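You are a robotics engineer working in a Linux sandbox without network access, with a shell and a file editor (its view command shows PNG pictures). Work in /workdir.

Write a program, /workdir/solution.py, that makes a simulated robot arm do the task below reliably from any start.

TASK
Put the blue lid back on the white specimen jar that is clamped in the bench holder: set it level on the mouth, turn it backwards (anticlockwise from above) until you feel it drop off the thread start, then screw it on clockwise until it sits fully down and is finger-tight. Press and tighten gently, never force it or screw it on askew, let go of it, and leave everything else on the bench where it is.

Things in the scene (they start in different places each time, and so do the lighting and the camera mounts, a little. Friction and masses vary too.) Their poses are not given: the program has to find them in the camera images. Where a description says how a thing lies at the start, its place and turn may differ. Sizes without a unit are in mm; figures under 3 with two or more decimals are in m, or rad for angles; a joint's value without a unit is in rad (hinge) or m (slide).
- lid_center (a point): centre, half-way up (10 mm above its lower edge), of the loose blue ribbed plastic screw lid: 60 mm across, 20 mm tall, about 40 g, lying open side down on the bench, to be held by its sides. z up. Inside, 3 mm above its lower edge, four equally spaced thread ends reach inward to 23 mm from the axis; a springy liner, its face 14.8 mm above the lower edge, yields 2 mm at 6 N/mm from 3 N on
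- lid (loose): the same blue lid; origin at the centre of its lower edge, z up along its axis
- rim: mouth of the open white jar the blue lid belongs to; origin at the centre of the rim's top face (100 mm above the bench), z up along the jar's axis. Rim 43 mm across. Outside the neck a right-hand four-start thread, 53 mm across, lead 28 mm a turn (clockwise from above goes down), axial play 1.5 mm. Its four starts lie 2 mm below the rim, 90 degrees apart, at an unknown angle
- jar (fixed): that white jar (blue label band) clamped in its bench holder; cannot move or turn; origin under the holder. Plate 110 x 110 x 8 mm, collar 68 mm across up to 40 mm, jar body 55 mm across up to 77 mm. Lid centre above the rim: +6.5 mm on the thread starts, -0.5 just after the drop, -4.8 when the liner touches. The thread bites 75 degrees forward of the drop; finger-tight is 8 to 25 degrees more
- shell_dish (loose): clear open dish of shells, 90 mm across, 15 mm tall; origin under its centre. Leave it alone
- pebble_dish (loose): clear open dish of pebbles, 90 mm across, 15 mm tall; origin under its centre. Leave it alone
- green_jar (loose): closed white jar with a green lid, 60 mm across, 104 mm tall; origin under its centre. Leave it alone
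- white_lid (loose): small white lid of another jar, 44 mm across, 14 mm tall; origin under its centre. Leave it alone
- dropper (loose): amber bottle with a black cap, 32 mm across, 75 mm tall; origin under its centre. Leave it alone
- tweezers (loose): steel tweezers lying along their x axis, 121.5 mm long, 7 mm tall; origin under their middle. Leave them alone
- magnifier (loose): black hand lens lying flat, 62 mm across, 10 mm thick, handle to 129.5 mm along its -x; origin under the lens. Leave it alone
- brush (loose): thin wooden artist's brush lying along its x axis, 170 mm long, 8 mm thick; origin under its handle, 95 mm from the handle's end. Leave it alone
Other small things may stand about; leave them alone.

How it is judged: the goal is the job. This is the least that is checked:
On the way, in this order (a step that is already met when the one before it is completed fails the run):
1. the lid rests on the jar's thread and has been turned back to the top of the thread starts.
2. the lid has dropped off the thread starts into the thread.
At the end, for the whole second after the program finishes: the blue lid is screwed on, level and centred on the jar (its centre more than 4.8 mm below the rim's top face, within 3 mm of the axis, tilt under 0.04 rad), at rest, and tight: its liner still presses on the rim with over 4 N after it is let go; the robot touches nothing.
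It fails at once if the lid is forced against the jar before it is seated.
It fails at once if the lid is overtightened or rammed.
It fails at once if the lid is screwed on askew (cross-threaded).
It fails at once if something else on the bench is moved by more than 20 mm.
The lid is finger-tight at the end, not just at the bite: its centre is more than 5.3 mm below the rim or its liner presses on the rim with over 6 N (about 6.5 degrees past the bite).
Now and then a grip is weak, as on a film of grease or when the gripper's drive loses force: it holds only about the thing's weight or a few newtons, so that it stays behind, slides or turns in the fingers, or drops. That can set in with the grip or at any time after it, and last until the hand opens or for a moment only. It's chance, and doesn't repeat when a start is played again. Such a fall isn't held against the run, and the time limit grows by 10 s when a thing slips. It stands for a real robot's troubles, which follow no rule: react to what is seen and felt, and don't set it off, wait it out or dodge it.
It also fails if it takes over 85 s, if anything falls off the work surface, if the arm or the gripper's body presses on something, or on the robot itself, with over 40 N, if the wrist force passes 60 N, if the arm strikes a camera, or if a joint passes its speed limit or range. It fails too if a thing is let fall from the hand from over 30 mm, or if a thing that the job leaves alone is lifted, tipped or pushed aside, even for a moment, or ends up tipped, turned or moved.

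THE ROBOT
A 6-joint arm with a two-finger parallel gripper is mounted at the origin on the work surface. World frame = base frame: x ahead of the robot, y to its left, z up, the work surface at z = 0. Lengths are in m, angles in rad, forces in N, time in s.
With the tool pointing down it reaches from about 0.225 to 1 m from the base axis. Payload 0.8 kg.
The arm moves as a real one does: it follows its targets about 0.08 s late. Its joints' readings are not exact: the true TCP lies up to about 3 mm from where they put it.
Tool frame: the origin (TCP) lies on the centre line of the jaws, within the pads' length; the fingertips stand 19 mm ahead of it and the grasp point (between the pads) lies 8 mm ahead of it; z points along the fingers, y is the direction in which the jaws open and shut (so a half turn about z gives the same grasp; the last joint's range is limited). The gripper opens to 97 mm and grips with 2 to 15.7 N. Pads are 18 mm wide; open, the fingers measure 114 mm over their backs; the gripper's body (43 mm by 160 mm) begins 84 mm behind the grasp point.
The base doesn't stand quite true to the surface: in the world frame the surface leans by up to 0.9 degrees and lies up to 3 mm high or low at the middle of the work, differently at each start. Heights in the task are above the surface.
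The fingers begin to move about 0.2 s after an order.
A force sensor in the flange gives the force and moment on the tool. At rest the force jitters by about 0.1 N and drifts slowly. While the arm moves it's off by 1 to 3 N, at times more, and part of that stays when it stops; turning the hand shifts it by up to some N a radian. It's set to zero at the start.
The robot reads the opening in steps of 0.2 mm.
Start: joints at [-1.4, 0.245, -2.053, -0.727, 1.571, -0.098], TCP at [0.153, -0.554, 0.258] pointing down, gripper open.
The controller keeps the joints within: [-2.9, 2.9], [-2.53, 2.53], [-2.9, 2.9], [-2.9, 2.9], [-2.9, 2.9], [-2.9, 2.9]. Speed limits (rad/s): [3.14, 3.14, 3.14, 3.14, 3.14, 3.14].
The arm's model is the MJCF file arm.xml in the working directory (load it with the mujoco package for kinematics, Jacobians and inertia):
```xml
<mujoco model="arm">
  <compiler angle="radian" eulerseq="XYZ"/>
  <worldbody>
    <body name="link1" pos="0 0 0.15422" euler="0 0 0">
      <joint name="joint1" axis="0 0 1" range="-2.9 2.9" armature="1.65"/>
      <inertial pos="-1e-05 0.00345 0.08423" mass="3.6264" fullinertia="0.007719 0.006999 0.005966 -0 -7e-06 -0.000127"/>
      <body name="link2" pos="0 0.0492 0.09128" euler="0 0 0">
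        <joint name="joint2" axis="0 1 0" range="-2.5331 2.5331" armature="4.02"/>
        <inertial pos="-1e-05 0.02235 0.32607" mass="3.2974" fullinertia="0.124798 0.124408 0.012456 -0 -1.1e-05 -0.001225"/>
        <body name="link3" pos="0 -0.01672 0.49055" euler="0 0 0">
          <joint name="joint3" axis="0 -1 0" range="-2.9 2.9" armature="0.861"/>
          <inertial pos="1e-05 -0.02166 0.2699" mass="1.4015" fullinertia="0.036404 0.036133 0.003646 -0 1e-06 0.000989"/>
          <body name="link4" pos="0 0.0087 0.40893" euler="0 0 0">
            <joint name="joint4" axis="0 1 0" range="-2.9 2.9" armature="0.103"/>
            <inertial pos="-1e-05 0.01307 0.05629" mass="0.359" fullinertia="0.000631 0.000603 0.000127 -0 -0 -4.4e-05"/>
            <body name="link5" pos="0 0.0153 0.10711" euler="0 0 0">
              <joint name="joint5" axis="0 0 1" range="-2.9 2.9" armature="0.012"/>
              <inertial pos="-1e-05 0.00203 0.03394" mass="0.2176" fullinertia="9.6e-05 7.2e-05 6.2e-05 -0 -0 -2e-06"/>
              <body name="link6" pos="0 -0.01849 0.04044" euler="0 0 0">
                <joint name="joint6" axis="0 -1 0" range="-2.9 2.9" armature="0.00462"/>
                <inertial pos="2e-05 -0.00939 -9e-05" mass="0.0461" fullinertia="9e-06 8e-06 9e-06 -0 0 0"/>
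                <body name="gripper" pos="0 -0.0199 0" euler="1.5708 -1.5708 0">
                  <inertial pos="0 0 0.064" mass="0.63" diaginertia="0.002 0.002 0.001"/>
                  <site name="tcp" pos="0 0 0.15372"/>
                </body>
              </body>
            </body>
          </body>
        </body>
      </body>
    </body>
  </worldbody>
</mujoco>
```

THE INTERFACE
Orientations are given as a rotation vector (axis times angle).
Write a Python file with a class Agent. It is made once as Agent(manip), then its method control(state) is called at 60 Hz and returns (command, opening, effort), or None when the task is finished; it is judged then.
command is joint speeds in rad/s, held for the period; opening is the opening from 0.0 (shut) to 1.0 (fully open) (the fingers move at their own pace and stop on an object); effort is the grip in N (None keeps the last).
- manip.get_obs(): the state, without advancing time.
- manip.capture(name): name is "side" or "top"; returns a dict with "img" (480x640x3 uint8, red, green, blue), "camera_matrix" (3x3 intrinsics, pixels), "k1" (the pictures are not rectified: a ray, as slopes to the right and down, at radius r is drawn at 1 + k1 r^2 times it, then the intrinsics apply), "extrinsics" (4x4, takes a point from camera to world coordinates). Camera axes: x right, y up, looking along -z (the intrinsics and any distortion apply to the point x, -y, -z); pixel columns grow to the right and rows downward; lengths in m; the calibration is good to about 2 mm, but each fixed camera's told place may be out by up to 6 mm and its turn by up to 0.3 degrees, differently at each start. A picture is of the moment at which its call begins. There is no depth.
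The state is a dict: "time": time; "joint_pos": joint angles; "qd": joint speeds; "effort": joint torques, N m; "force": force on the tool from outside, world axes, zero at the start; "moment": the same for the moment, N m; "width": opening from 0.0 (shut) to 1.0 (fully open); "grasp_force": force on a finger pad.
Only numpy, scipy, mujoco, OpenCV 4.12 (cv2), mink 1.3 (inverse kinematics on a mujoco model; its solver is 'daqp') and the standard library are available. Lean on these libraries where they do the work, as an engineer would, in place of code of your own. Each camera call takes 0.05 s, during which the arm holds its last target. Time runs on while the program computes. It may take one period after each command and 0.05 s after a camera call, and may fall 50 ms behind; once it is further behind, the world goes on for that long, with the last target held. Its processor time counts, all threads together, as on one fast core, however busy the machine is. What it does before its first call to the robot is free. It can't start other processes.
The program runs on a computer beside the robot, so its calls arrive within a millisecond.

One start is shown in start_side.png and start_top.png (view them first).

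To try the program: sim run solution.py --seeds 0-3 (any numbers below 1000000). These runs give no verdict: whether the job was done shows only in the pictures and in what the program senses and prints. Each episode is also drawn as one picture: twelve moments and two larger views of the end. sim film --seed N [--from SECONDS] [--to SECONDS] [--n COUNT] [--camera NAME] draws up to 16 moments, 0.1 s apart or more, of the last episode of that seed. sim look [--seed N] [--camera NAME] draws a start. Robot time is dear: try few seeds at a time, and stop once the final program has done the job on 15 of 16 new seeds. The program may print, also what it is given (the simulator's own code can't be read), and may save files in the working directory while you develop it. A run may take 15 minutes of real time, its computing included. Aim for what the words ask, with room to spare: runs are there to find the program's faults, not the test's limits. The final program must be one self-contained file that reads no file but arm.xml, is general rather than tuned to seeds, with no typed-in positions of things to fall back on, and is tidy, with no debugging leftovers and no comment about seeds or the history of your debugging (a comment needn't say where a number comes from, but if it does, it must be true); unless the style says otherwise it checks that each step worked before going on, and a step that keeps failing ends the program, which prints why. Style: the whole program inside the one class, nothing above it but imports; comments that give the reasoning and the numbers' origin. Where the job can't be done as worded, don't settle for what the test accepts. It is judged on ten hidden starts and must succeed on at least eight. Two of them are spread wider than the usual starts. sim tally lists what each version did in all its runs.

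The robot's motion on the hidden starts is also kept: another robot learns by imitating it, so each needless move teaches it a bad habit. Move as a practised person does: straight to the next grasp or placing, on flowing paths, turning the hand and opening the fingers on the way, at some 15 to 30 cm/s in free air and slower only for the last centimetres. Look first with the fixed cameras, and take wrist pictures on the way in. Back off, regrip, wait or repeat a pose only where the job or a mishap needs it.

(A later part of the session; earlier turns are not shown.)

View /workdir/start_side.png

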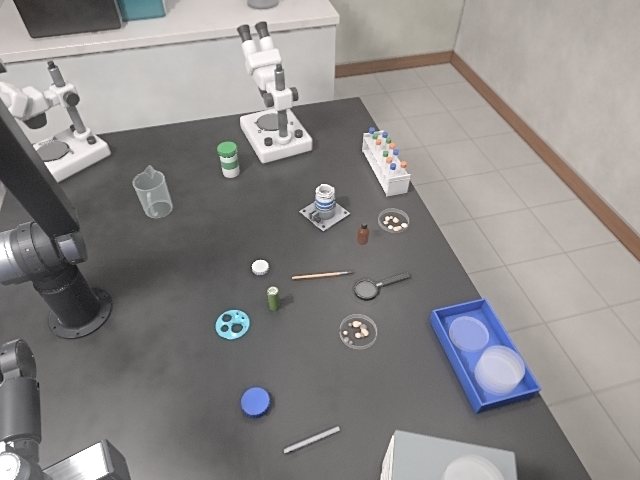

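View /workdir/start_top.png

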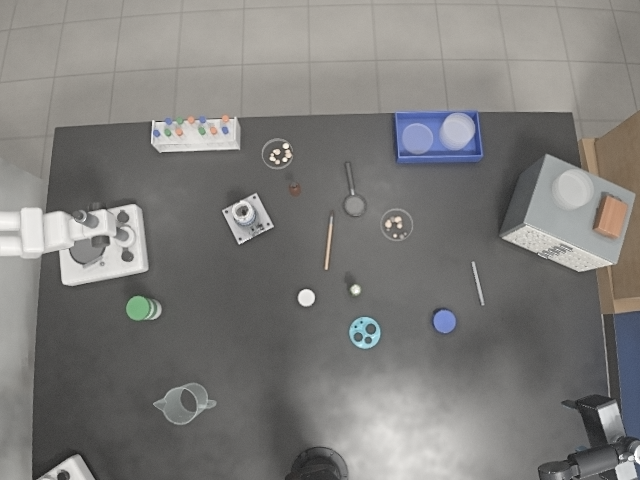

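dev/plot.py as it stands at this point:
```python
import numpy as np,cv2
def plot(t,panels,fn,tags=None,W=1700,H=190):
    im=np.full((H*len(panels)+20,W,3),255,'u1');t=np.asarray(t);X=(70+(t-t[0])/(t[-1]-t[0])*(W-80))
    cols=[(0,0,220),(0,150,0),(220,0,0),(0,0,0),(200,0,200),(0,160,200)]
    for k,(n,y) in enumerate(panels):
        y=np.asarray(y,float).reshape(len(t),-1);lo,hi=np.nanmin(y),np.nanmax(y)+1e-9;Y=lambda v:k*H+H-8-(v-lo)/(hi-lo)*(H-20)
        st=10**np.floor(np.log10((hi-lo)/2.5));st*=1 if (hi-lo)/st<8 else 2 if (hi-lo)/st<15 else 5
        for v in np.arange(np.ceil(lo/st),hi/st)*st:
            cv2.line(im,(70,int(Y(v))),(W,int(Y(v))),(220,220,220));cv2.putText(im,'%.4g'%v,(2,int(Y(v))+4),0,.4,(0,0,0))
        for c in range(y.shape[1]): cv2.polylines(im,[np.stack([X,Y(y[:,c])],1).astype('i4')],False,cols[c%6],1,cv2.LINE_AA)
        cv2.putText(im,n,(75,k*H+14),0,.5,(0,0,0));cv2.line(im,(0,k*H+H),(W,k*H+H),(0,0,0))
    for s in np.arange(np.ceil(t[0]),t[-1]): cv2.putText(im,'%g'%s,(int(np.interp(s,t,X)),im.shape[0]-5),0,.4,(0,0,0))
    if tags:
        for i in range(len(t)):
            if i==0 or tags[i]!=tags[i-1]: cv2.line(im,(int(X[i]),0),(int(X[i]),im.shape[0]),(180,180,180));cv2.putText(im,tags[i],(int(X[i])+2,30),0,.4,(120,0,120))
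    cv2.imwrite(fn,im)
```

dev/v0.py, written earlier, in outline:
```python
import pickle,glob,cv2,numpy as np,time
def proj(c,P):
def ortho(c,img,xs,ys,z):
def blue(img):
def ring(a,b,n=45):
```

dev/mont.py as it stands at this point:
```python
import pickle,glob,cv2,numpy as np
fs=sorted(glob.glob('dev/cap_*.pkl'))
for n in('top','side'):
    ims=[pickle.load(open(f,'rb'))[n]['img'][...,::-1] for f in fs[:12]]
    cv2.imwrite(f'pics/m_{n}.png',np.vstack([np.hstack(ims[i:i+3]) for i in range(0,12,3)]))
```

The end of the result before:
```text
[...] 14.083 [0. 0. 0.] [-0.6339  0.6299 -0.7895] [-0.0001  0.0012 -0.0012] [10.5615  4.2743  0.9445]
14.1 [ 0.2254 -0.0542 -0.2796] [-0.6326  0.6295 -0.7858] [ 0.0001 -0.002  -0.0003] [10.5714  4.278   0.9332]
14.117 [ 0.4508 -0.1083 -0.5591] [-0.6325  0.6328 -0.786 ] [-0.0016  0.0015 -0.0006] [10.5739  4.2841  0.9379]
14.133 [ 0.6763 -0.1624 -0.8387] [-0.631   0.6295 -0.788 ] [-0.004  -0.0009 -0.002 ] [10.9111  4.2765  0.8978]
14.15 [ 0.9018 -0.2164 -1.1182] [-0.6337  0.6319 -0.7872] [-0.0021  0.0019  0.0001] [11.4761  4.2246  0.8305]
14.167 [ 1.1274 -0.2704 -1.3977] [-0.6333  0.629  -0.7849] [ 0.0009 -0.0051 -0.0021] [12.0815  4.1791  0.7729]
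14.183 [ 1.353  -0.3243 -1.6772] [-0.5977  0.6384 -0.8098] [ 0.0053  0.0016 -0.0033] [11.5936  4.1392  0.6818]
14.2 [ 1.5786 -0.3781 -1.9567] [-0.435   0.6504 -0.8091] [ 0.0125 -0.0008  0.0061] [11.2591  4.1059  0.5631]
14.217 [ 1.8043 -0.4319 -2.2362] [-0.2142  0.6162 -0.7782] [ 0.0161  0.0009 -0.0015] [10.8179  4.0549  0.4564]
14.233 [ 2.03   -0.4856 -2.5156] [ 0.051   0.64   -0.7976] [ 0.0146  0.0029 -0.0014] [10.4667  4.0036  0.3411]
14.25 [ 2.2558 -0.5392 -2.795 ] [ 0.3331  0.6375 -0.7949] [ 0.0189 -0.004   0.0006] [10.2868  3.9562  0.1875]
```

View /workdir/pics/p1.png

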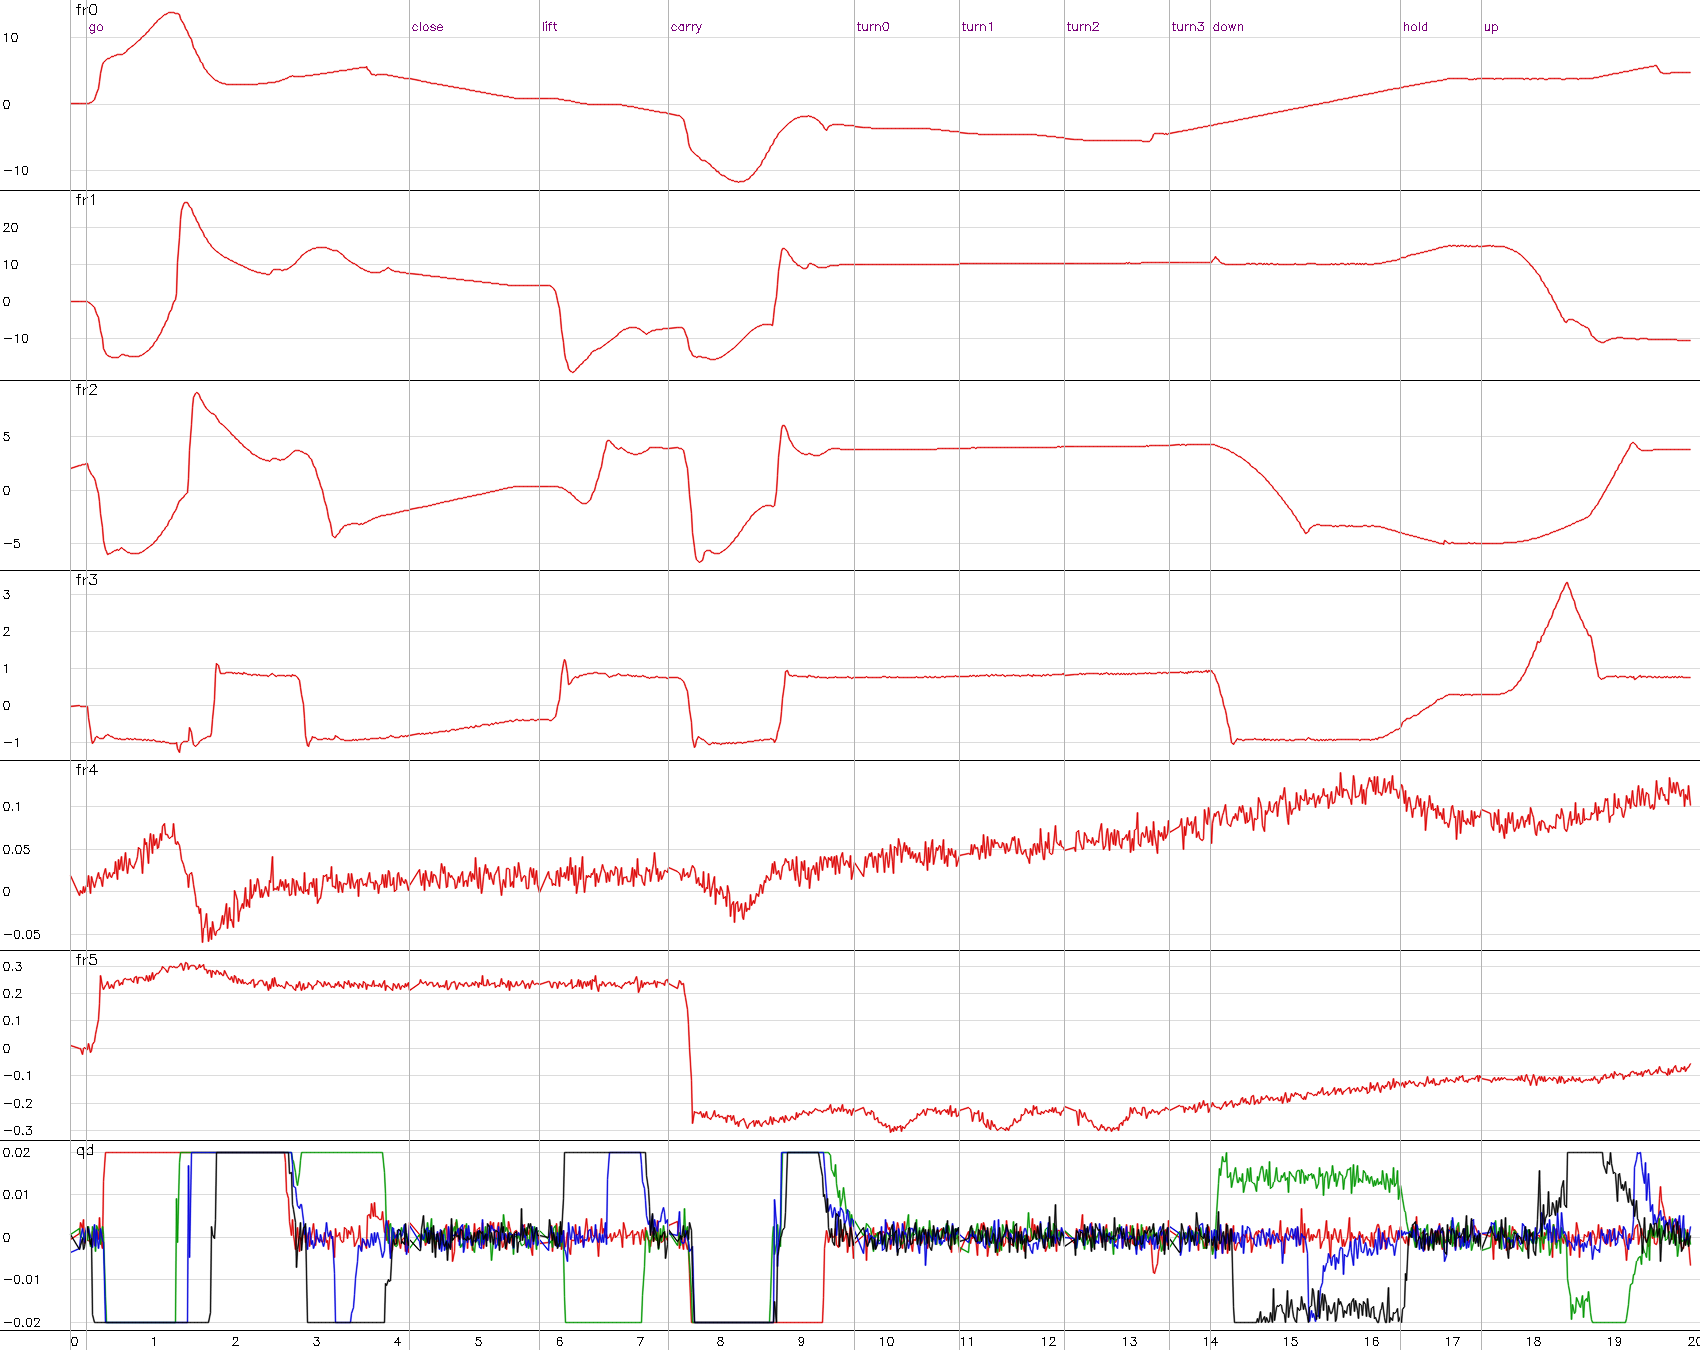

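```bash
cd /workdir; cat > dev/a4.py <<'E'
import pickle,glob,sys,mujoco;sys.path.insert(0,'dev')
from plot import *;from v0 import proj
M=mujoco.MjModel.from_xml_path('arm.xml');D=mujoco.MjData(M)
rows=[]
for k,f in enumerate(sorted(glob.glob('dev/e1_*'))):
    L,C=pickle.load(open(f,'rb'))
    for n in('top','side'):
        r=[]
        for d in (C[1],C[4],C[6]):
            D.qpos[:]=d[n]['obs']['joint_pos'];mujoco.mj_kinematics(M,D);p=D.site_xpos[0];R=D.site_xmat[0].reshape(3,3)
            u=proj(d[n],p+[0,0,.12]).round()
            im=cv2.resize(cv2.getRectSubPix(d[n]['img'],(161,161),tuple(map(float,u)))[...,::-1],None,fx=4,fy=4,interpolation=cv2.INTER_CUBIC)
            def dr(P,c):
                for v in (proj(d[n],P)-u+80.5)*4-.5: cv2.circle(im,tuple(v.round().astype(int)),1,c,-1)
            dr(p+np.array([[x,y,z] for x in(-.0215,.0215) for y in(-.08,.08) for z in(-.076,-.13)])@R.T,(0,0,255))
            dr(p+np.array([[0,0,-z] for z in(.16,.18,.2,.22)])@R.T,(0,255,0));dr(D.xpos[3:7],(255,0,255))
            r.append(im)
        rows.append(np.hstack(r))
cv2.imwrite('pics/z.png',np.vstack(rows[:2]+rows[3:]))
E
python dev/a4.py
```

View /workdir/pics/z.png

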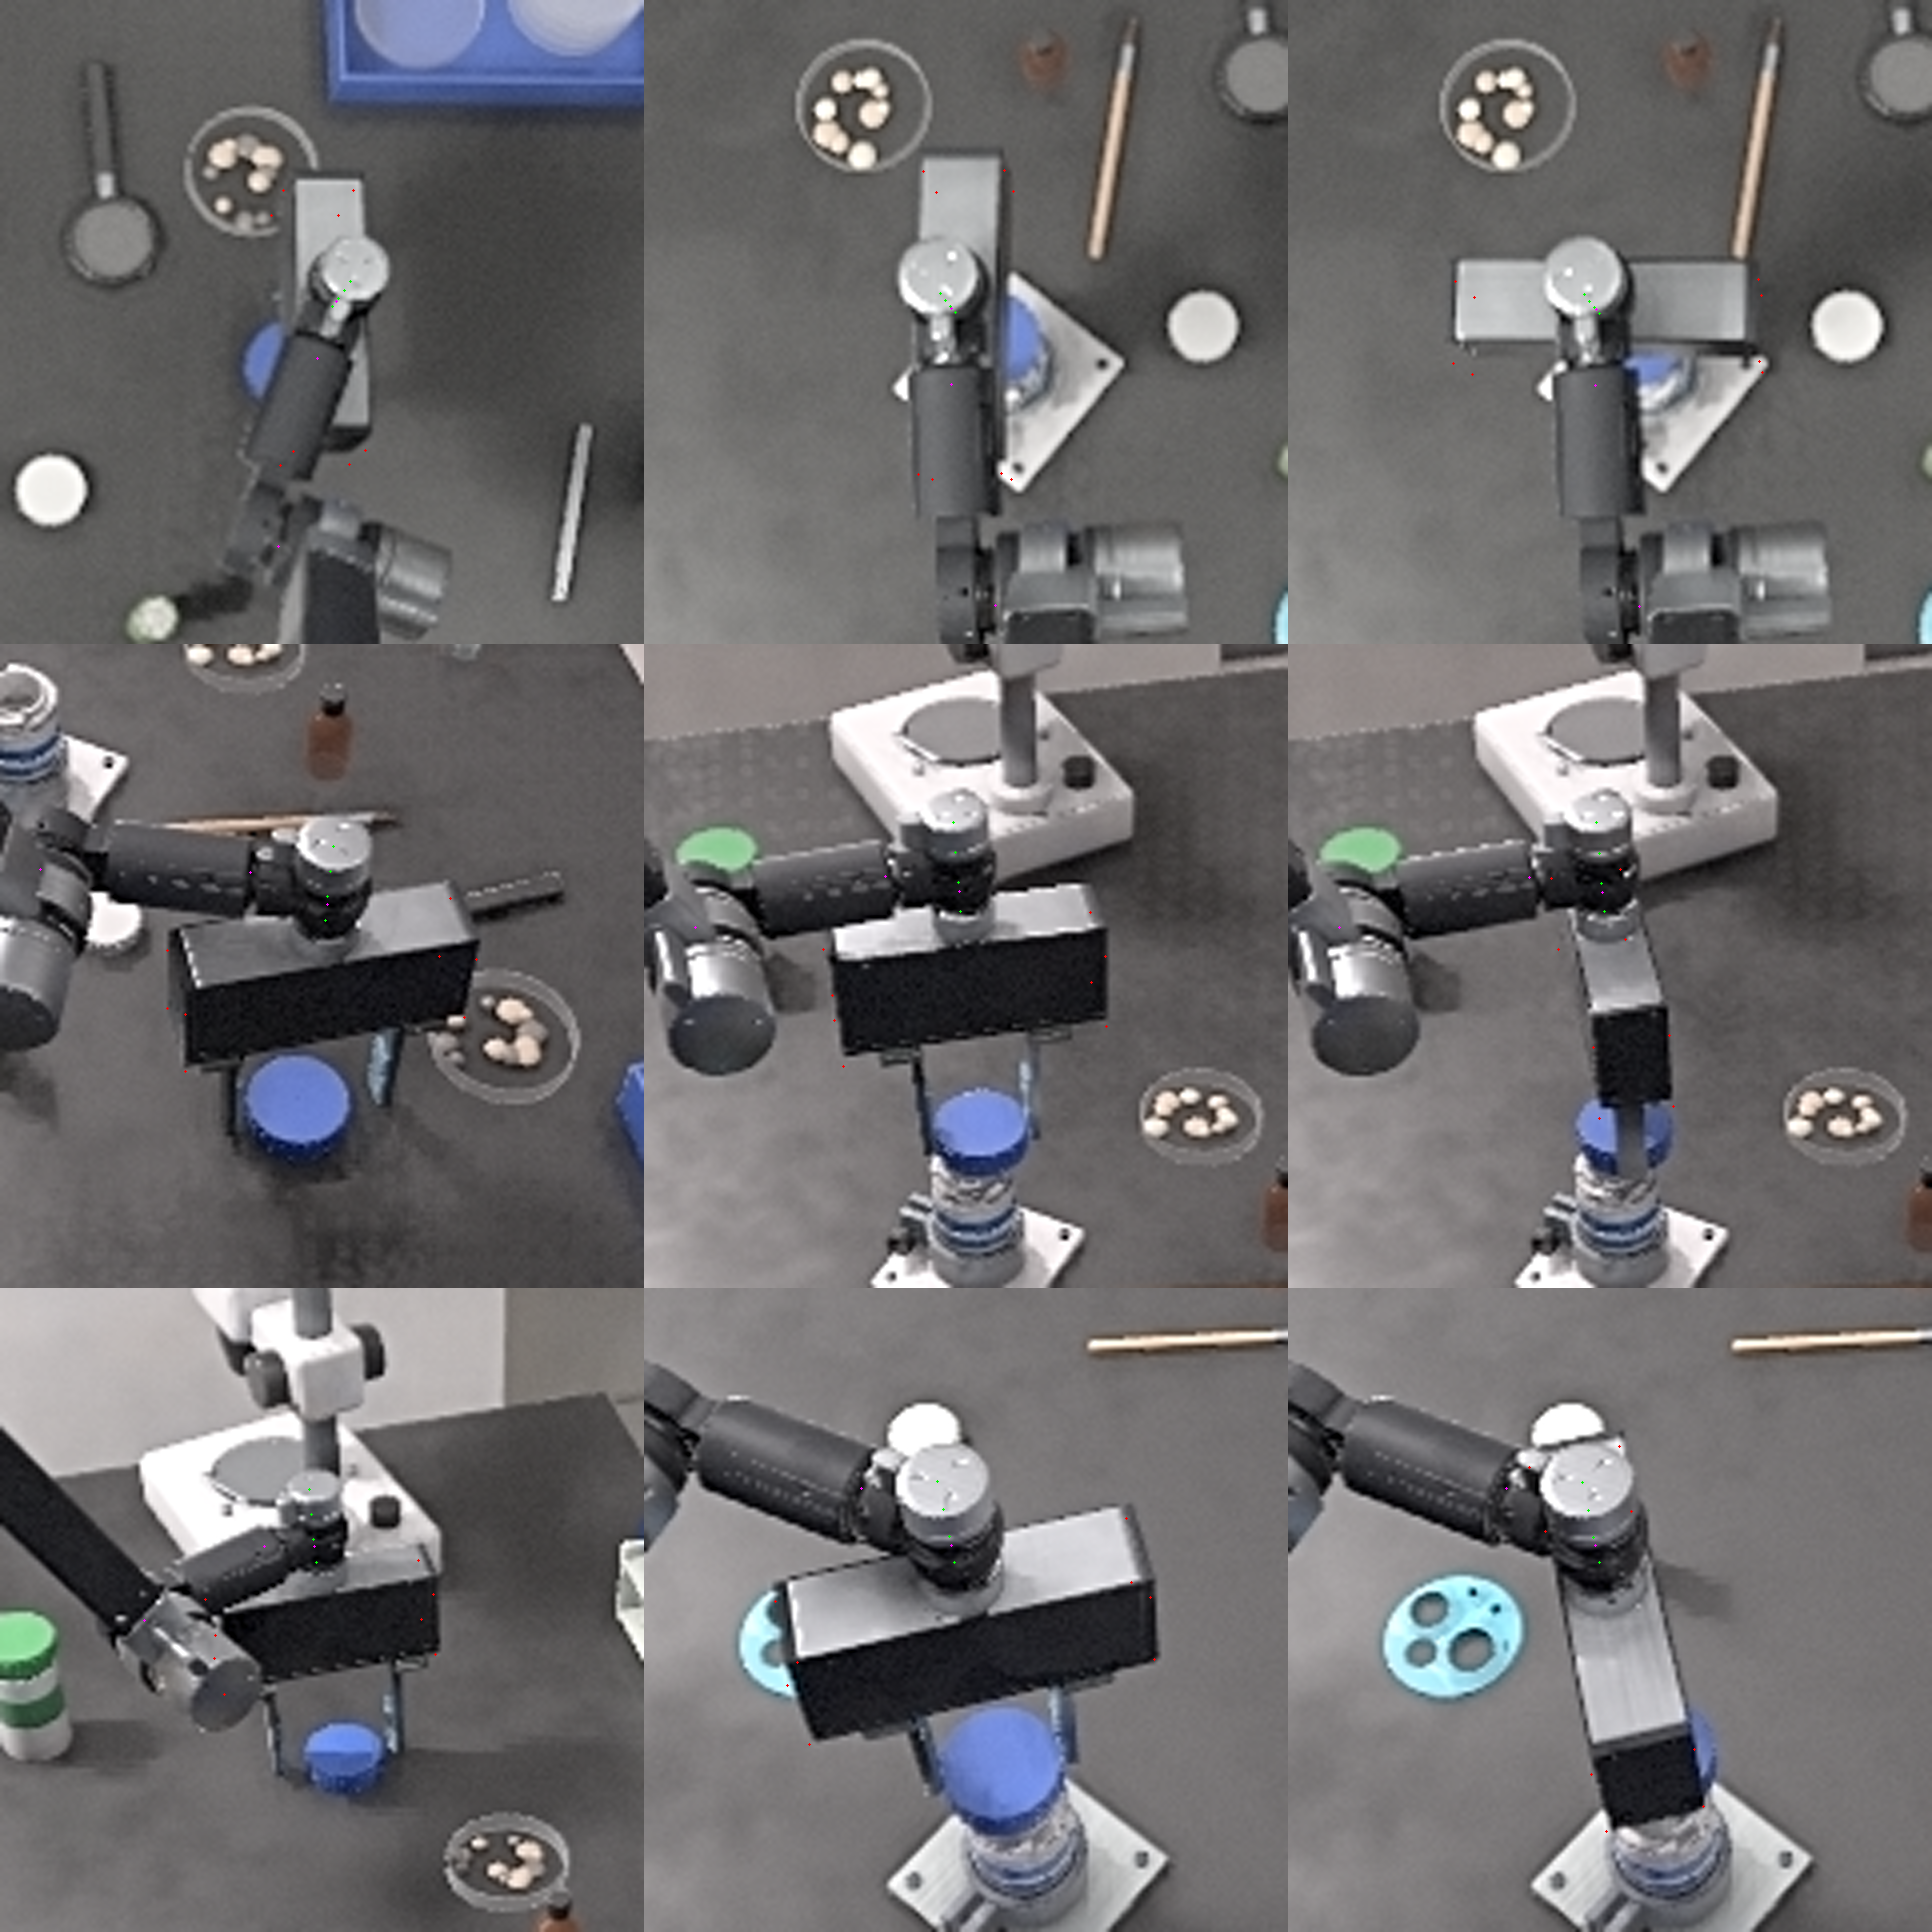

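```bash
cd /workdir; cat > dev/p1.py <<'E'
import cv2
import mujoco
import numpy as np
from scipy import ndimage
from scipy.spatial.transform import Rotation


class Agent:
    """Puts the blue lid back on the clamped jar.

    The lid has 1.5 mm of room on the neck, while the cameras may be out by 10 mm and the arm by
    3 mm. So one Kalman filter estimates those errors along with the places of lid and jar, and the
    held lid is measured just above the jar, where the errors cancel. The thread is found by feel.

    The job is a generator that yields one command per control period. Units are m, rad, N and s.
    "Yaw" is the turn of the hand about the vertical, anticlockwise from above.
    """

    class Stop(Exception):
        """The job cannot go on; the message says why."""

    DT = 1 / 60

    # From the task sheet. Lid heights are those of its centre above the rim.
    LID_RADIUS, LID_HALF = 0.030, 0.010
    RIM_HEIGHT = 0.100
    ON_STARTS, AFTER_DROP, ON_LINER = 0.0065, -0.0005, -0.0048
    PITCH = 0.028 / (2 * np.pi)                 # rise of the thread per radian
    BITE = np.radians(75)                       # forward of the drop
    FULL_WIDTH, TIP, GRIP = 0.097, 0.019, 15.7
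    FLANGE = 0.15372                            # force sensor behind the TCP (arm.xml)

    # Measured in the camera pictures.
    BOLT_OFFSET, BOLT_HEIGHT = 0.044, 0.009     # the four dark bolts in the holder's plate
    MOUTH_RADIUS = 0.0185                       # inner edge of the rim
    CAP_RADIUS, CAP_BEHIND = 0.020, 0.225       # silver cap on the last joint, behind the TCP

    # The filter's state: each camera's error (shift, turn, zoom), the joints' zero errors, the
    # bench (height, two slopes), the jar's axis, the lid at rest, the lid in the tool frame.
    CAMERA = {"side": slice(0, 7), "top": slice(7, 14)}
    JOINTS, BENCH, JAR = slice(14, 20), slice(20, 23), slice(23, 25)
    LID, HELD = slice(25, 28), slice(28, 31)

E
cat > dev/p3.py <<'E'
    # ------------------------------------------------------------------ estimation

    def up(self, x):
        """The bench's normal, which is also the jar's axis."""
        normal = np.r_[-x[self.BENCH][1:], 1.0]
        return normal / np.linalg.norm(normal)

    def bench(self, x, xy):
        return x[self.BENCH] @ np.r_[1.0, xy - self.middle]

    def on_axis(self, x, height):
        """The point of the jar's axis at a height above the bench."""
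        return np.r_[x[self.JAR], self.bench(x, x[self.JAR])] + height * self.up(x)

    def hand(self, x, q):
        """Where the tool truly is when the joints read q."""
        return self.forward(q + x[self.JOINTS])

    def in_hand(self, x, q, point):
        origin, turn = self.hand(x, q)
        return origin + turn @ point

    def slopes(self, model):
        """A function of the state: its value and its Jacobian."""
        value = np.atleast_1d(model(self.x))
        steps = 1e-6 * np.eye(len(self.x))
        return value, np.array([(model(self.x + s) - value) / 1e-6 for s in steps]).T

    def observe(self, model, seen, noise):
        """Kalman update. A sighting more than 5 sigma out is a mismatch and is refused."""
        value, jac = self.slopes(model)
        miss = seen - value
        weight = np.linalg.inv(jac @ self.cov @ jac.T + noise)
        if miss @ weight @ miss > 5 ** 2:
            return False
        gain = self.cov @ jac.T @ weight
        self.x = self.x + gain @ miss
        self.cov = self.cov - gain @ jac @ self.cov
        self.cov = (self.cov + self.cov.T) / 2
        return True

    def assign(self, part, model, sigma):
        """Replace a part of the state by a function of the state, give or take sigma."""
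        value, jac = self.slopes(model)
        change = np.eye(len(self.x))
        change[part] = jac
        self.x[part] = value
        self.cov = change @ self.cov @ change.T
        self.cov[part, part] += np.diag(np.square(sigma))

    # ------------------------------------------------------------------ vision

    def shoot(self, name):
        q = self.manip.get_obs()["joint_pos"]
        shot = dict(self.manip.capture(name), name=name, q=q)
        red, green, blue = cv2.split(shot["img"].astype(np.float32))
        shot["grey"] = (red + green + blue) / 3
        shot["blue"] = blue - np.maximum(red, green)
        shot["green"] = green - np.maximum(red, blue)
        return shot

    def project(self, x, shot, points):
        error, pose, lens = x[self.CAMERA[shot["name"]]], shot["extrinsics"], shot["camera_matrix"]
        turn = pose[:3, :3] @ cv2.Rodrigues(error[3:6])[0]
        local = (points - pose[:3, 3] - error[:3]) @ turn
        ray = local[..., :2] / local[..., 2:] * [-1, 1]
        ray = ray * (1 + error[6] + shot["k1"] * (ray ** 2).sum(-1, keepdims=True))
        return ray * lens.diagonal()[:2] + lens[:2, 2]

    @staticmethod
    def sample(image, pixels):
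        flat = pixels.reshape(-1, pixels.shape[-2], 2).astype(np.float32)
        values = cv2.remap(image, flat, None, cv2.INTER_LINEAR, borderMode=cv2.BORDER_REPLICATE)
        return values.reshape(pixels.shape[:-1])

    @staticmethod
    def grid(centre, half, step):
        axes = [c + np.arange(-round(h / step), round(h / step) + 1) * step
                for c, h in zip(centre, np.broadcast_to(half, 2))]
        return np.stack(np.meshgrid(*axes, indexing="ij"), -1)

    @staticmethod
    def circle(radius, count, phase=0.0):
        angle = phase + np.arange(count) * 2 * np.pi / count
        return radius * np.stack([np.cos(angle), np.sin(angle), 0 * angle], -1)

    def plan_view(self, shot, image, places, height):
        """An image's values at places (x, y) on a level plane."""
        points = np.concatenate([places, np.full_like(places[..., :1], height)], -1)
        return self.sample(image, self.project(self.x, shot, points))

    def hidden(self, points, eye, origin, turn):
        """Which points the hand hides from a camera: body, fingers, wrist and the link before it.

        The shapes are the task sheet's or read off the pictures, plus about 4 mm.
        """
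        sight = eye - points
        sight /= np.linalg.norm(sight, axis=1, keepdims=True)
        rays = points[:, None] + np.arange(0.002, 0.36, 0.005)[:, None] * sight[:, None] - origin
        x, y, z = np.moveaxis(rays @ turn, -1, 0)
        body = (abs(x) < 0.026) & (abs(y) < 0.084) & (z < -0.068) & (z > -0.145)
        fingers = (abs(x) < 0.013) & (abs(y) > 0.027) & (abs(y) < 0.043) & (z < 0.023) & (z > -0.08)
        wrist = (np.hypot(x, y) < 0.026) & (z < -0.14) & (z > -0.23)
        inward = -origin[:2] / np.linalg.norm(origin[:2])
        along, across = rays[..., :2] @ inward, rays[..., :2] @ [-inward[1], inward[0]]
        link = (along > 0) & (along < 0.2) & (np.hypot(across, z + 0.192) < 0.032)
        return (body | fingers | wrist | link).any(1)

    def lid_outline(self, centre, eye):
        """The lid's silhouette: the far half of its top edge and the near half of its lower edge."""
        ring = self.circle(self.LID_RADIUS, 64)
        far = np.sign(ring @ (centre - eye))
        return centre + ring + np.outer(far, self.LID_HALF * self.up(self.x)), ring

    def match_outline(self, shot, image, points, ring, reach, contrast):
        """Slide a round outline, bright inside, onto the image's edges.

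        ring holds each point's outward direction. Returns the shift in pixels, its covariance and
        the share of the outline that lies on an edge.
        """
        pixels = self.project(self.x, shot, points)
        tangent = self.project(self.x, shot, points + 0.01 * np.cross([0, 0, 1], ring)) - pixels
        normal = tangent[:, ::-1] * [-1, 1] / np.linalg.norm(tangent, axis=1, keepdims=True)

        def edge(at, out):
            return self.sample(image, at - 0.7 * out) - self.sample(image, at + 0.7 * out)

        shifts = self.grid((0, 0), reach, 0.7).reshape(-1, 2)
        support = np.clip(edge(pixels + shifts[:, None], normal), 0, 3 * contrast).sum(1)
        fit = np.r_[shifts[support.argmax()], 0.0]
        # The third unknown lets the outline swell by a fraction of a pixel, as blur makes it do.
        rows = np.c_[normal, np.ones(len(normal))]
        steps = np.linspace(-1.75, 1.75, 15)
        for _ in range(3):
            along = (rows @ fit)[:, None] + steps
            strength = edge(pixels[:, None] + along[..., None] * normal[:, None], normal[:, None])
            peak = strength.max(1)
            top = np.maximum(strength - 0.5 * peak[:, None], 1e-6)
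            found = (top * along).sum(1) / top.sum(1)
            good = (peak > contrast) * np.maximum(1 - ((found - rows @ fit) / 1.3) ** 2, 0) ** 2
            # Neighbouring points share pixels, so each counts as no better than 0.45 pixel.
            info = rows.T * good / 0.45 ** 2
            cov = np.linalg.inv(info @ rows + np.diag([0.01, 0.01, 0.15 ** -2]))
            fit = cov @ info @ found
        return fit[:2], cov[:2, :2], np.mean(good > 0.3)

    def sight(self, shot, centre, shift, noise):
        """Tell the filter that the point centre(state) shows shifted from where it was expected."""
        def pixel(x):
            return self.project(x, shot, centre(x))
        return self.observe(pixel, pixel(self.x) + shift, noise)

    def see_lid(self, shot, centre, reach=8):
        """Measure the lid whose centre is centre(state) by the part the hand leaves in view."""
        eye = shot["extrinsics"][:3, 3]
        points, ring = self.lid_outline(centre(self.x), eye)
        clear = ~self.hidden(points, eye, *self.hand(self.x, shot["q"]))
        if clear.sum() < 10:
            return False
        shift, noise, share = self.match_outline(
            shot, shot["blue"], points[clear], ring[clear], reach, 14)
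        return share > 0.6 and self.sight(shot, centre, shift, noise + 0.12 ** 2 * np.eye(2))

    def see_wrist(self, shot):
        """Tie the top camera to the arm by the bright cap on the last joint."""
        def centre(x):
            return self.in_hand(x, shot["q"], np.array([0, 0, -self.CAP_BEHIND]))
        ring = self.circle(self.CAP_RADIUS, 48)
        shift, noise, share = self.match_outline(
            shot, shot["grey"], centre(self.x) + ring, ring, 7, 12)
        return share > 0.6 and self.sight(shot, centre, shift, noise + 0.3 ** 2 * np.eye(2))

    def match_bolts(self, shot, centre, angles, reach):
        """Best fit of the plate's bolts near a point: darkness, the plate's turn, pixel shift."""
        if "spots" not in shot:
            closed = cv2.morphologyEx(shot["grey"], cv2.MORPH_CLOSE, np.ones((5, 5)))
            shot["spots"] = cv2.GaussianBlur(1 - shot["grey"] / (closed + 1), (0, 0), 0.8)
        toward = (shot["extrinsics"][:3, 3] - centre) / (shot["extrinsics"][2, 3] - centre[2])
        heights = np.linspace(0, self.RIM_HEIGHT, 11)[:, None, None]
        best = (-1.0, 0.0, np.zeros(2))
        for angle_step, half, step in ((None, reach, 1.0), (0.007, 1.0, 0.1)):
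            shifts = self.grid(best[2], half, step).reshape(-1, 2)
            tries = angles if angle_step is None else best[1] + angle_step * np.arange(-4, 5)
            best = (-1.0,) + best[1:]
            for angle in tries:
                bolts = self.circle(self.BOLT_OFFSET * np.sqrt(2), 4, angle)
                # A bolt is left out if its line of sight runs through the jar.
                clear = np.linalg.norm((bolts + heights * toward)[..., :2], axis=-1).min(0) > 0.033
                pixels = self.project(self.x, shot, centre + bolts[clear])
                dark = np.sqrt(self.sample(shot["spots"], pixels + shifts[:, None]).clip(0)).mean(1)
                if dark.max() > best[0]:
                    best = (dark.max(), angle, shifts[dark.argmax()])
        return best

    def find_jar(self, side, top):
        """The jar is a dark mouth in a bright ring, with four bolts round it and a blue band."""
        places = self.work_area
        grey = self.plan_view(top, top["grey"], places, self.RIM_HEIGHT)
        smooth = cv2.blur(grey, (3, 3))
        ring = np.min([np.roll(smooth, step, (0, 1))
                       for step in self.circle(11, 12)[:, :2].round().astype(int)], 0)
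        mouth = ring - cv2.blur(grey, (11, 11))
        peaks = np.argwhere(mouth == ndimage.maximum_filter(mouth, 21))
        candidates = []
        for i, j in peaks[np.argsort(-mouth[tuple(peaks.T)])[:5]]:
            place = places[i, j]
            dark, angle, _ = self.match_bolts(
                top, np.r_[place, self.BOLT_HEIGHT], np.radians(np.arange(0, 90, 3)), 3)
            band = self.plan_view(side, side["blue"], self.grid(place, 0.04, 0.002), 0.06)
            candidates.append((dark + min(mouth[i, j], 80) / 300 + min(np.mean(band > 25), 0.15),
                               dark, angle, *place))
        _, dark, angle, *place = max(candidates)
        if dark < 0.35:
            raise self.Stop("the jar is not to be seen")
        self.middle = np.array(place)
        self.assign(self.JAR, lambda x: self.middle, [0.01, 0.01])

        def plate(x):
            return self.on_axis(x, self.BOLT_HEIGHT)

        def rim(x):
            return self.on_axis(x, self.RIM_HEIGHT)

        for shot, reach in ((top, 3), (side, 9)):
            dark, _, shift = self.match_bolts(shot, plate(self.x), [angle], reach)
            if dark > 0.3:
                self.sight(shot, plate, shift, 0.15 ** 2 * np.eye(2))
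            ring = self.circle(self.MOUTH_RADIUS, 48)
            if shot is top:
                # Beyond the far edge the camera sees the jar's white inner wall: no contrast.
                away = rim(self.x) - shot["extrinsics"][:3, 3]
                ring = ring[ring @ away < 0.3 * self.MOUTH_RADIUS * np.linalg.norm(away[:2])]
            shift, noise, share = self.match_outline(
                shot, -shot["grey"], rim(self.x) + ring, ring, 1.5, 10)
            if share > 0.5:
                self.sight(shot, rim, shift, noise + 0.2 ** 2 * np.eye(2))

    def find_lid(self, side, top):
        """Look for a blue disc with no blue round it (which rules out the tray) on the bench."""
        radius = np.linalg.norm(self.grid((0, 0), 0.052, 0.002), axis=-1)
        inside, around = radius < 0.026, (radius > 0.044) & (radius < 0.052)
        kernel = (inside / inside.sum() - 2 * around / around.sum()).astype(np.float32)
        for shot in (top, side):
            blue = np.clip(shot["blue"] / 35, 0, 1)
            if shot is side:
                band = self.project(self.x, shot, self.on_axis(self.x, 0.055))
                cv2.circle(blue, tuple(band.round().astype(int)), 16, 0.0, -1)
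            score = cv2.filter2D(self.plan_view(shot, blue, self.work_area, self.LID_HALF), -1, kernel)
            if score.max() < 0.7:
                continue
            place = self.work_area[score > score.max() - 0.02]
            place = place[np.linalg.norm(place - place[0], axis=1) < 0.03].mean(0)
            self.assign(self.LID, lambda x: np.r_[place, self.bench(x, place) + self.LID_HALF],
                        [0.01, 0.01, 0.0003])
            if any([self.see_lid(view, lambda x: x[self.LID]) for view in (top, side)]):
                return True
        return False

E
cat > dev/p2.py <<'E'
    def __init__(self, manip):
        cv2.setNumThreads(1)
        self.manip = manip
        self.model = mujoco.MjModel.from_xml_path("arm.xml")
        self.data = mujoco.MjData(self.model)
        # Standard deviations: about half of the limits on the task sheet.
        camera = [0.003] * 3 + [0.0025] * 3 + [0.002]
        self.x = np.zeros(31)
        self.cov = np.diag(np.square(2 * camera + [0.0015] * 6 + [0.003, 0.007, 0.007] + [0.0] * 8))
        self.middle = np.zeros(2)
        self.work_area = self.grid((0.52, 0.0), (0.34, 0.56), 0.002)
    def forward(self, q):
        self.data.qpos[:] = q
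        mujoco.mj_kinematics(self.model, self.data)
        return self.data.site_xpos[0].copy(), self.data.site_xmat[0].reshape(3, 3).copy()
E
cat > dev/t1.py <<'E'
import pickle,glob,time
exec(open('dev/p1.py').read()+open('dev/p2.py').read()+open('dev/p3.py').read())
np.set_printoptions(precision=2,suppress=True,linewidth=170)
class Fake:
    def __init__(s,d):s.d=d
    def capture(s,n):return s.d[n]
    def get_obs(s):return s.d['top'].get('obs',{'joint_pos':np.array([-1.4, 0.245, -2.053, -0.727, 1.571, -0.098])})
class A(Agent):
    def sight(s,shot,c,shift,noise):
        ok=super().sight(shot,c,shift,noise);print('  ',shot['name'][0],c.__name__[:5],shift,'' if ok else 'REJ',end='');return ok
    def match_outline(s,*a):
        r=super().match_outline(*a);print(' (%d %.2f)'%(len(a[2]),r[2]),end='');return r
if __name__=='__main__':
  for f in sorted(glob.glob('dev/cap_*.pkl')):
    a=A(Fake(pickle.load(open(f,'rb'))));t=time.time();S,T=a.shoot('side'),a.shoot('top');a.find_jar(S,T);ok=a.find_lid(S,T)
    print('\n',ok,a.x[a.JAR]*1e3,a.x[a.LID]*1e3,a.x[a.BENCH]*1e3,round(time.time()-t,2))
  for f in sorted(glob.glob('dev/e1_*')):
    L,C=pickle.load(open(f,'rb'));m=Fake(C[0]);a=A(m);S,T=a.shoot('side'),a.shoot('top');a.find_jar(S,T);ok=a.find_lid(S,T);print()
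    m.d=C[1];T=a.shoot('top');a.see_wrist(T);q=T['q']
    def held(x):o,R=a.hand(x,q);return R.T@(x[a.LID]-o)*[1,0,1]
    a.assign(a.HELD,held,[.0007,.0003,.0007]);print('\nheld',a.x[a.HELD]*1e3,np.sqrt(np.diag(a.cov)[a.HELD])*1e3)
    x0,c0=a.x.copy(),a.cov.copy()
    for d in C[4:]:
        a.x,a.cov=x0.copy(),c0.copy();m.d=d;S,T=a.shoot('side'),a.shoot('top');q=T['q'];t=time.time()
        a.see_wrist(T)
        for s in(S,T):a.see_lid(s,lambda x:a.in_hand(x,q,x[a.HELD]))
        v,J=a.slopes(lambda x:a.in_hand(x,q,x[a.HELD])-a.on_axis(x,.1))
        print('\n',d['tag'],'held',a.x[a.HELD]*1e3,'rel',v*1e3,np.sqrt(np.diag(J@a.cov@J.T))*1e3,'tcp rel',1e3*(a.hand(a.x,q)[0]-a.on_axis(a.x,.1)),round(time.time()-t,3))
E
python dev/t1.py
```

```text
   t plate [ 0.4 -0.7]  (29 1.00)   t rim [0.15 0.14]    s plate [-2.5  0.3]  (48 1.00)   s rim [-0.28  0.11]  (64 1.00)   t <lamb [-0.08 -0.  ]  (64 0.83)   s <lamb [-0.11 -0.15] 
 True [536.13  89.31] [ 650.06 -203.25    9.95] [-0.    3.57  1.56] 0.3
   t plate [0.7 0. ]  (28 0.96)   t rim [ 0.2  -0.18]    s plate [3.5 3.9]  (48 1.00)   s rim [ 0.23 -0.45]  (64 1.00)   t <lamb [-0.49 -0.07]  (64 1.00)   s <lamb [-0.01 -0.32] 
 True [ 461.24 -309.07] [625.96 329.54   7.77] [-0.78 -4.02 -1.25] 0.36
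   t plate [-0.2  0. ]  (29 1.00)   t rim [-0.02  0.24]    s plate [ 0.9 -1.4]  (48 1.00)   s rim [0.05 0.46]  (64 1.00)   t <lamb [ 0.06 -0.09]  (64 0.70)   s <lamb [-0.37 -0.46] 
 True [438.87  88.97] [ 622.02 -180.81   10.04] [-0.3   4.21  1.71] 0.28
   t plate [-1.2 -1.3]  (28 0.96)   t rim [-0.43  0.02]    s plate [-1.3  0.8]  (48 0.92)   s rim [0.2  0.31]  (64 1.00)   t <lamb [-0.04  0.  ]  (64 0.95)   s <lamb [0.79 0.  ] 
 True [591.65 297.69] [514.   -82.04  10.12] [-0.5  -0.47 -1.56] 0.22
   t plate [ 0.8 -0.3]  (28 0.96)   t rim [ 0.68 -0.09]    s plate [-0.2 -0.2]  (48 1.00)   s rim [-0.13  0.33]  (64 1.00)   t <lamb [0.6  0.14]  (64 0.86)   s <lamb [-1.37 -1.07] 
 True [ 529.49 -207.69] [513.87 275.93  16.25] [-0.3   1.23 13.56] 0.2
   t plate [ 0.7 -1.2]  (29 0.97)   t rim [0.2  0.64]    s plate [1.  0.6]  (48 1.00)   s rim [-0.64 -0.42]  (64 1.00)   t <lamb [ 0.03 -0.1 ]  (64 0.78)   s <lamb [ 0.7  -0.43] 
 True [ 551.37 -180.77] [417.45  75.35   8.68] [ 0.48 11.77 -1.04] 0.21
   t plate [-0.9 -1.1]  (29 1.00)   t rim [ 0.25 -0.37]    s plate [ 1.9 -3.1]  (48 1.00)   s rim [-0.33  0.5 ]  (64 1.00)   t <lamb [-0.05 -0.05]  (64 0.81)   s <lamb [-0.71 -0.81] 
 True [491.5  160.41] [540.15 -84.64  10.18] [ 0.7  -0.22  2.36] 0.22
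   t plate [-0.2 -0.3]  (29 0.97)   t rim [0.33 0.23]    s plate [-2.  -1.6]  (48 1.00)   s rim [0.24 0.67]  (64 1.00)   t <lamb [0.28 0.14]  (64 1.00)   s <lamb [ 0.1  -0.34] 
 True [ 630.65 -121.49] [470.5  306.35  13.84] [-0.67  1.23 10.88] 0.21
   t plate [-1.   0.5]  (28 1.00)   t rim [ 0.13 -0.12]    s plate [-0.5  0.4]  (48 0.69)   s rim [0.79 0.67]  (64 1.00)   t <lamb [-0.   -0.03]  (64 1.00)   s <lamb [-0.56 -1.65] 
 True [430.42 178.38] [ 484.58 -173.66    8.19] [-1.35 -5.93  0.58] 0.22
   t plate [ 1.7 -0.8]  (28 1.00)   t rim [ 0.03 -0.8 ]    s plate [-4.4  1. ]  (48 1.00)   s rim [-0.41 -0.07]  (64 1.00)   t <lamb [0.05 0.13]  (64 0.50)
 True [ 577.36 -108.02] [469.27  88.02  10.91] [ 0.55 -5.86 -1.49] 0.21
   t plate [ 0.  -0.6]  (29 1.00)   t rim [ 0.11 -0.41]    s plate [-2.2 -2.4]  (48 1.00)   s rim [-0.52  0.51]  (64 1.00)   t <lamb [-0.06 -0.14]  (64 0.72)   s <lamb [-0.4  -0.42] 
 True [581.3  103.64] [ 528.93 -161.62    9.87] [ 0.62 -0.14  2.98] 0.2
   t plate [-1.2 -0.2]  (29 0.93)   t rim [-0.21  0.07]    s plate [ 2.5 -0.4]  (48 0.94)   s rim [-0.35  0.52]  (64 1.00)   t <lamb [-0.01 -0.01]  (64 1.00)   s <lamb [ 0.24 -0.95] 
 True [377.44 266.48] [ 451.18 -235.7    10.34] [-0.61  5.   -1.11] 0.19
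   t plate [ 0.4 -0.7]  (29 1.00)   t rim [0.15 0.14]    s plate [-2.5  0.3]  (48 1.00)   s rim [-0.28  0.11]  (64 1.00)   t <lamb [-0.08 -0.  ]  (64 0.83)   s <lamb [-0.11 -0.15] 
 (48 0.79)   t centr [ 0.42 -1.56] 
held [ 0.1  0.  17.2] [1.26 0.3  3.  ]
 (48 0.83)   t centr [-0.89 -0.92]  (48 0.60)   s <lamb [-0.17  0.02]  (16 1.00)   t <lamb [-0.72 -0.88] 
 hover0 held [-0.46 -0.06 16.22] rel [ 8.    2.47 23.36] [0.56 0.73 0.91] tcp rel [ 7.86  2.   39.58] 0.021
 (48 0.71)   t centr [-1.28 -1.48]  (31 0.61)   s <lamb [-0.23 -0.03] 
 hover1 held [ 0.52  0.01 16.9 ] rel [ 8.18  1.87 24.1 ] [0.68 0.99 1.04] tcp rel [ 7.76  2.24 41.  ] 0.015
 (48 0.96)   t centr [-0.7  -0.91]  (29 0.41)
 hover2 held [ 0.5   0.   17.08] rel [ 7.34  1.39 23.79] [1.48 1.05 1.37] tcp rel [ 6.81  1.39 40.87] 0.011
 (48 0.98)   t centr [-0.82 -0.85]  (36 0.78)   s <lamb [ 0.35 -0.42]  (11 0.09)
 hover3 held [ 1.18  0.02 16.69] rel [ 8.06  2.72 24.18] [0.66 1.17 1.07] tcp rel [ 7.17  1.89 40.87] 0.016
 (48 0.98)   t centr [-0.69 -0.75]  (36 0.47) (11 0.00)
 down held [ 0.5   0.   17.17] rel [ 7.89  1.93 10.55] [1.26 1.54 1.37] tcp rel [ 7.46  1.56 27.72] 0.013
   t plate [0.7 0. ]  (28 0.96)   t rim [ 0.2  -0.18]    s plate [3.5 3.9]  (48 1.00)   s rim [ 0.23 -0.45]  (64 1.00)   t <lamb [-0.49 -0.07]  (64 1.00)   s <lamb [-0.01 -0.32] 
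 (48 0.94)   t centr [-1.27  0.27] 
held [ 3.83 -0.   18.37] [1.6  0.3  3.97]
 (48 0.73)   t centr [1.9  1.25]  (35 0.77)   s <lamb [ 0.83 -0.5 ]  (23 0.70)   t <lamb [1.45 0.09] 
 hover0 held [ 4.68 -0.11 13.68] rel [-4.06  3.19 27.87] [0.43 0.48 1.08] tcp rel [-4.21  7.91 41.53] 0.02
 (48 0.73)   t centr [1.91 1.12]  (26 0.92)   s <lamb [ 0.7  -1.37]  (17 0.29)
 hover1 held [ 4.27 -0.17 16.32] rel [-1.1   6.31 27.11] [0.54 0.98 1.99] tcp rel [-4.29  9.23 43.42] 0.021
 (48 0.54)
 hover2 held [ 3.83 -0.   18.37] rel [ 0.46 10.55 22.72] [2.37 1.89 2.53] tcp rel [-3.41 10.57 41.08] 0.007
 (48 0.65)   t centr [2.02 0.05]  (24 0.96)   s <lamb [ 1.07 -2.24]  (26 1.00)   t <lamb [-0.07  1.11] 
 hover3 held [ 5.28 -0.1  15.95] rel [ 0.35 12.33 26.44] [0.46 0.46 1.03] tcp rel [-3.35  8.54 42.38] 0.026
 (48 0.58) (23 0.65)   s <lamb [ 0.28 -1.51]  (26 1.00)   t <lamb [1.63 0.57] 
 down held [ 5.16 -0.02 12.3 ] rel [ 0.15 12.8  14.53] [0.48 0.49 1.13] tcp rel [-3.52  9.17 26.82] 0.017
```

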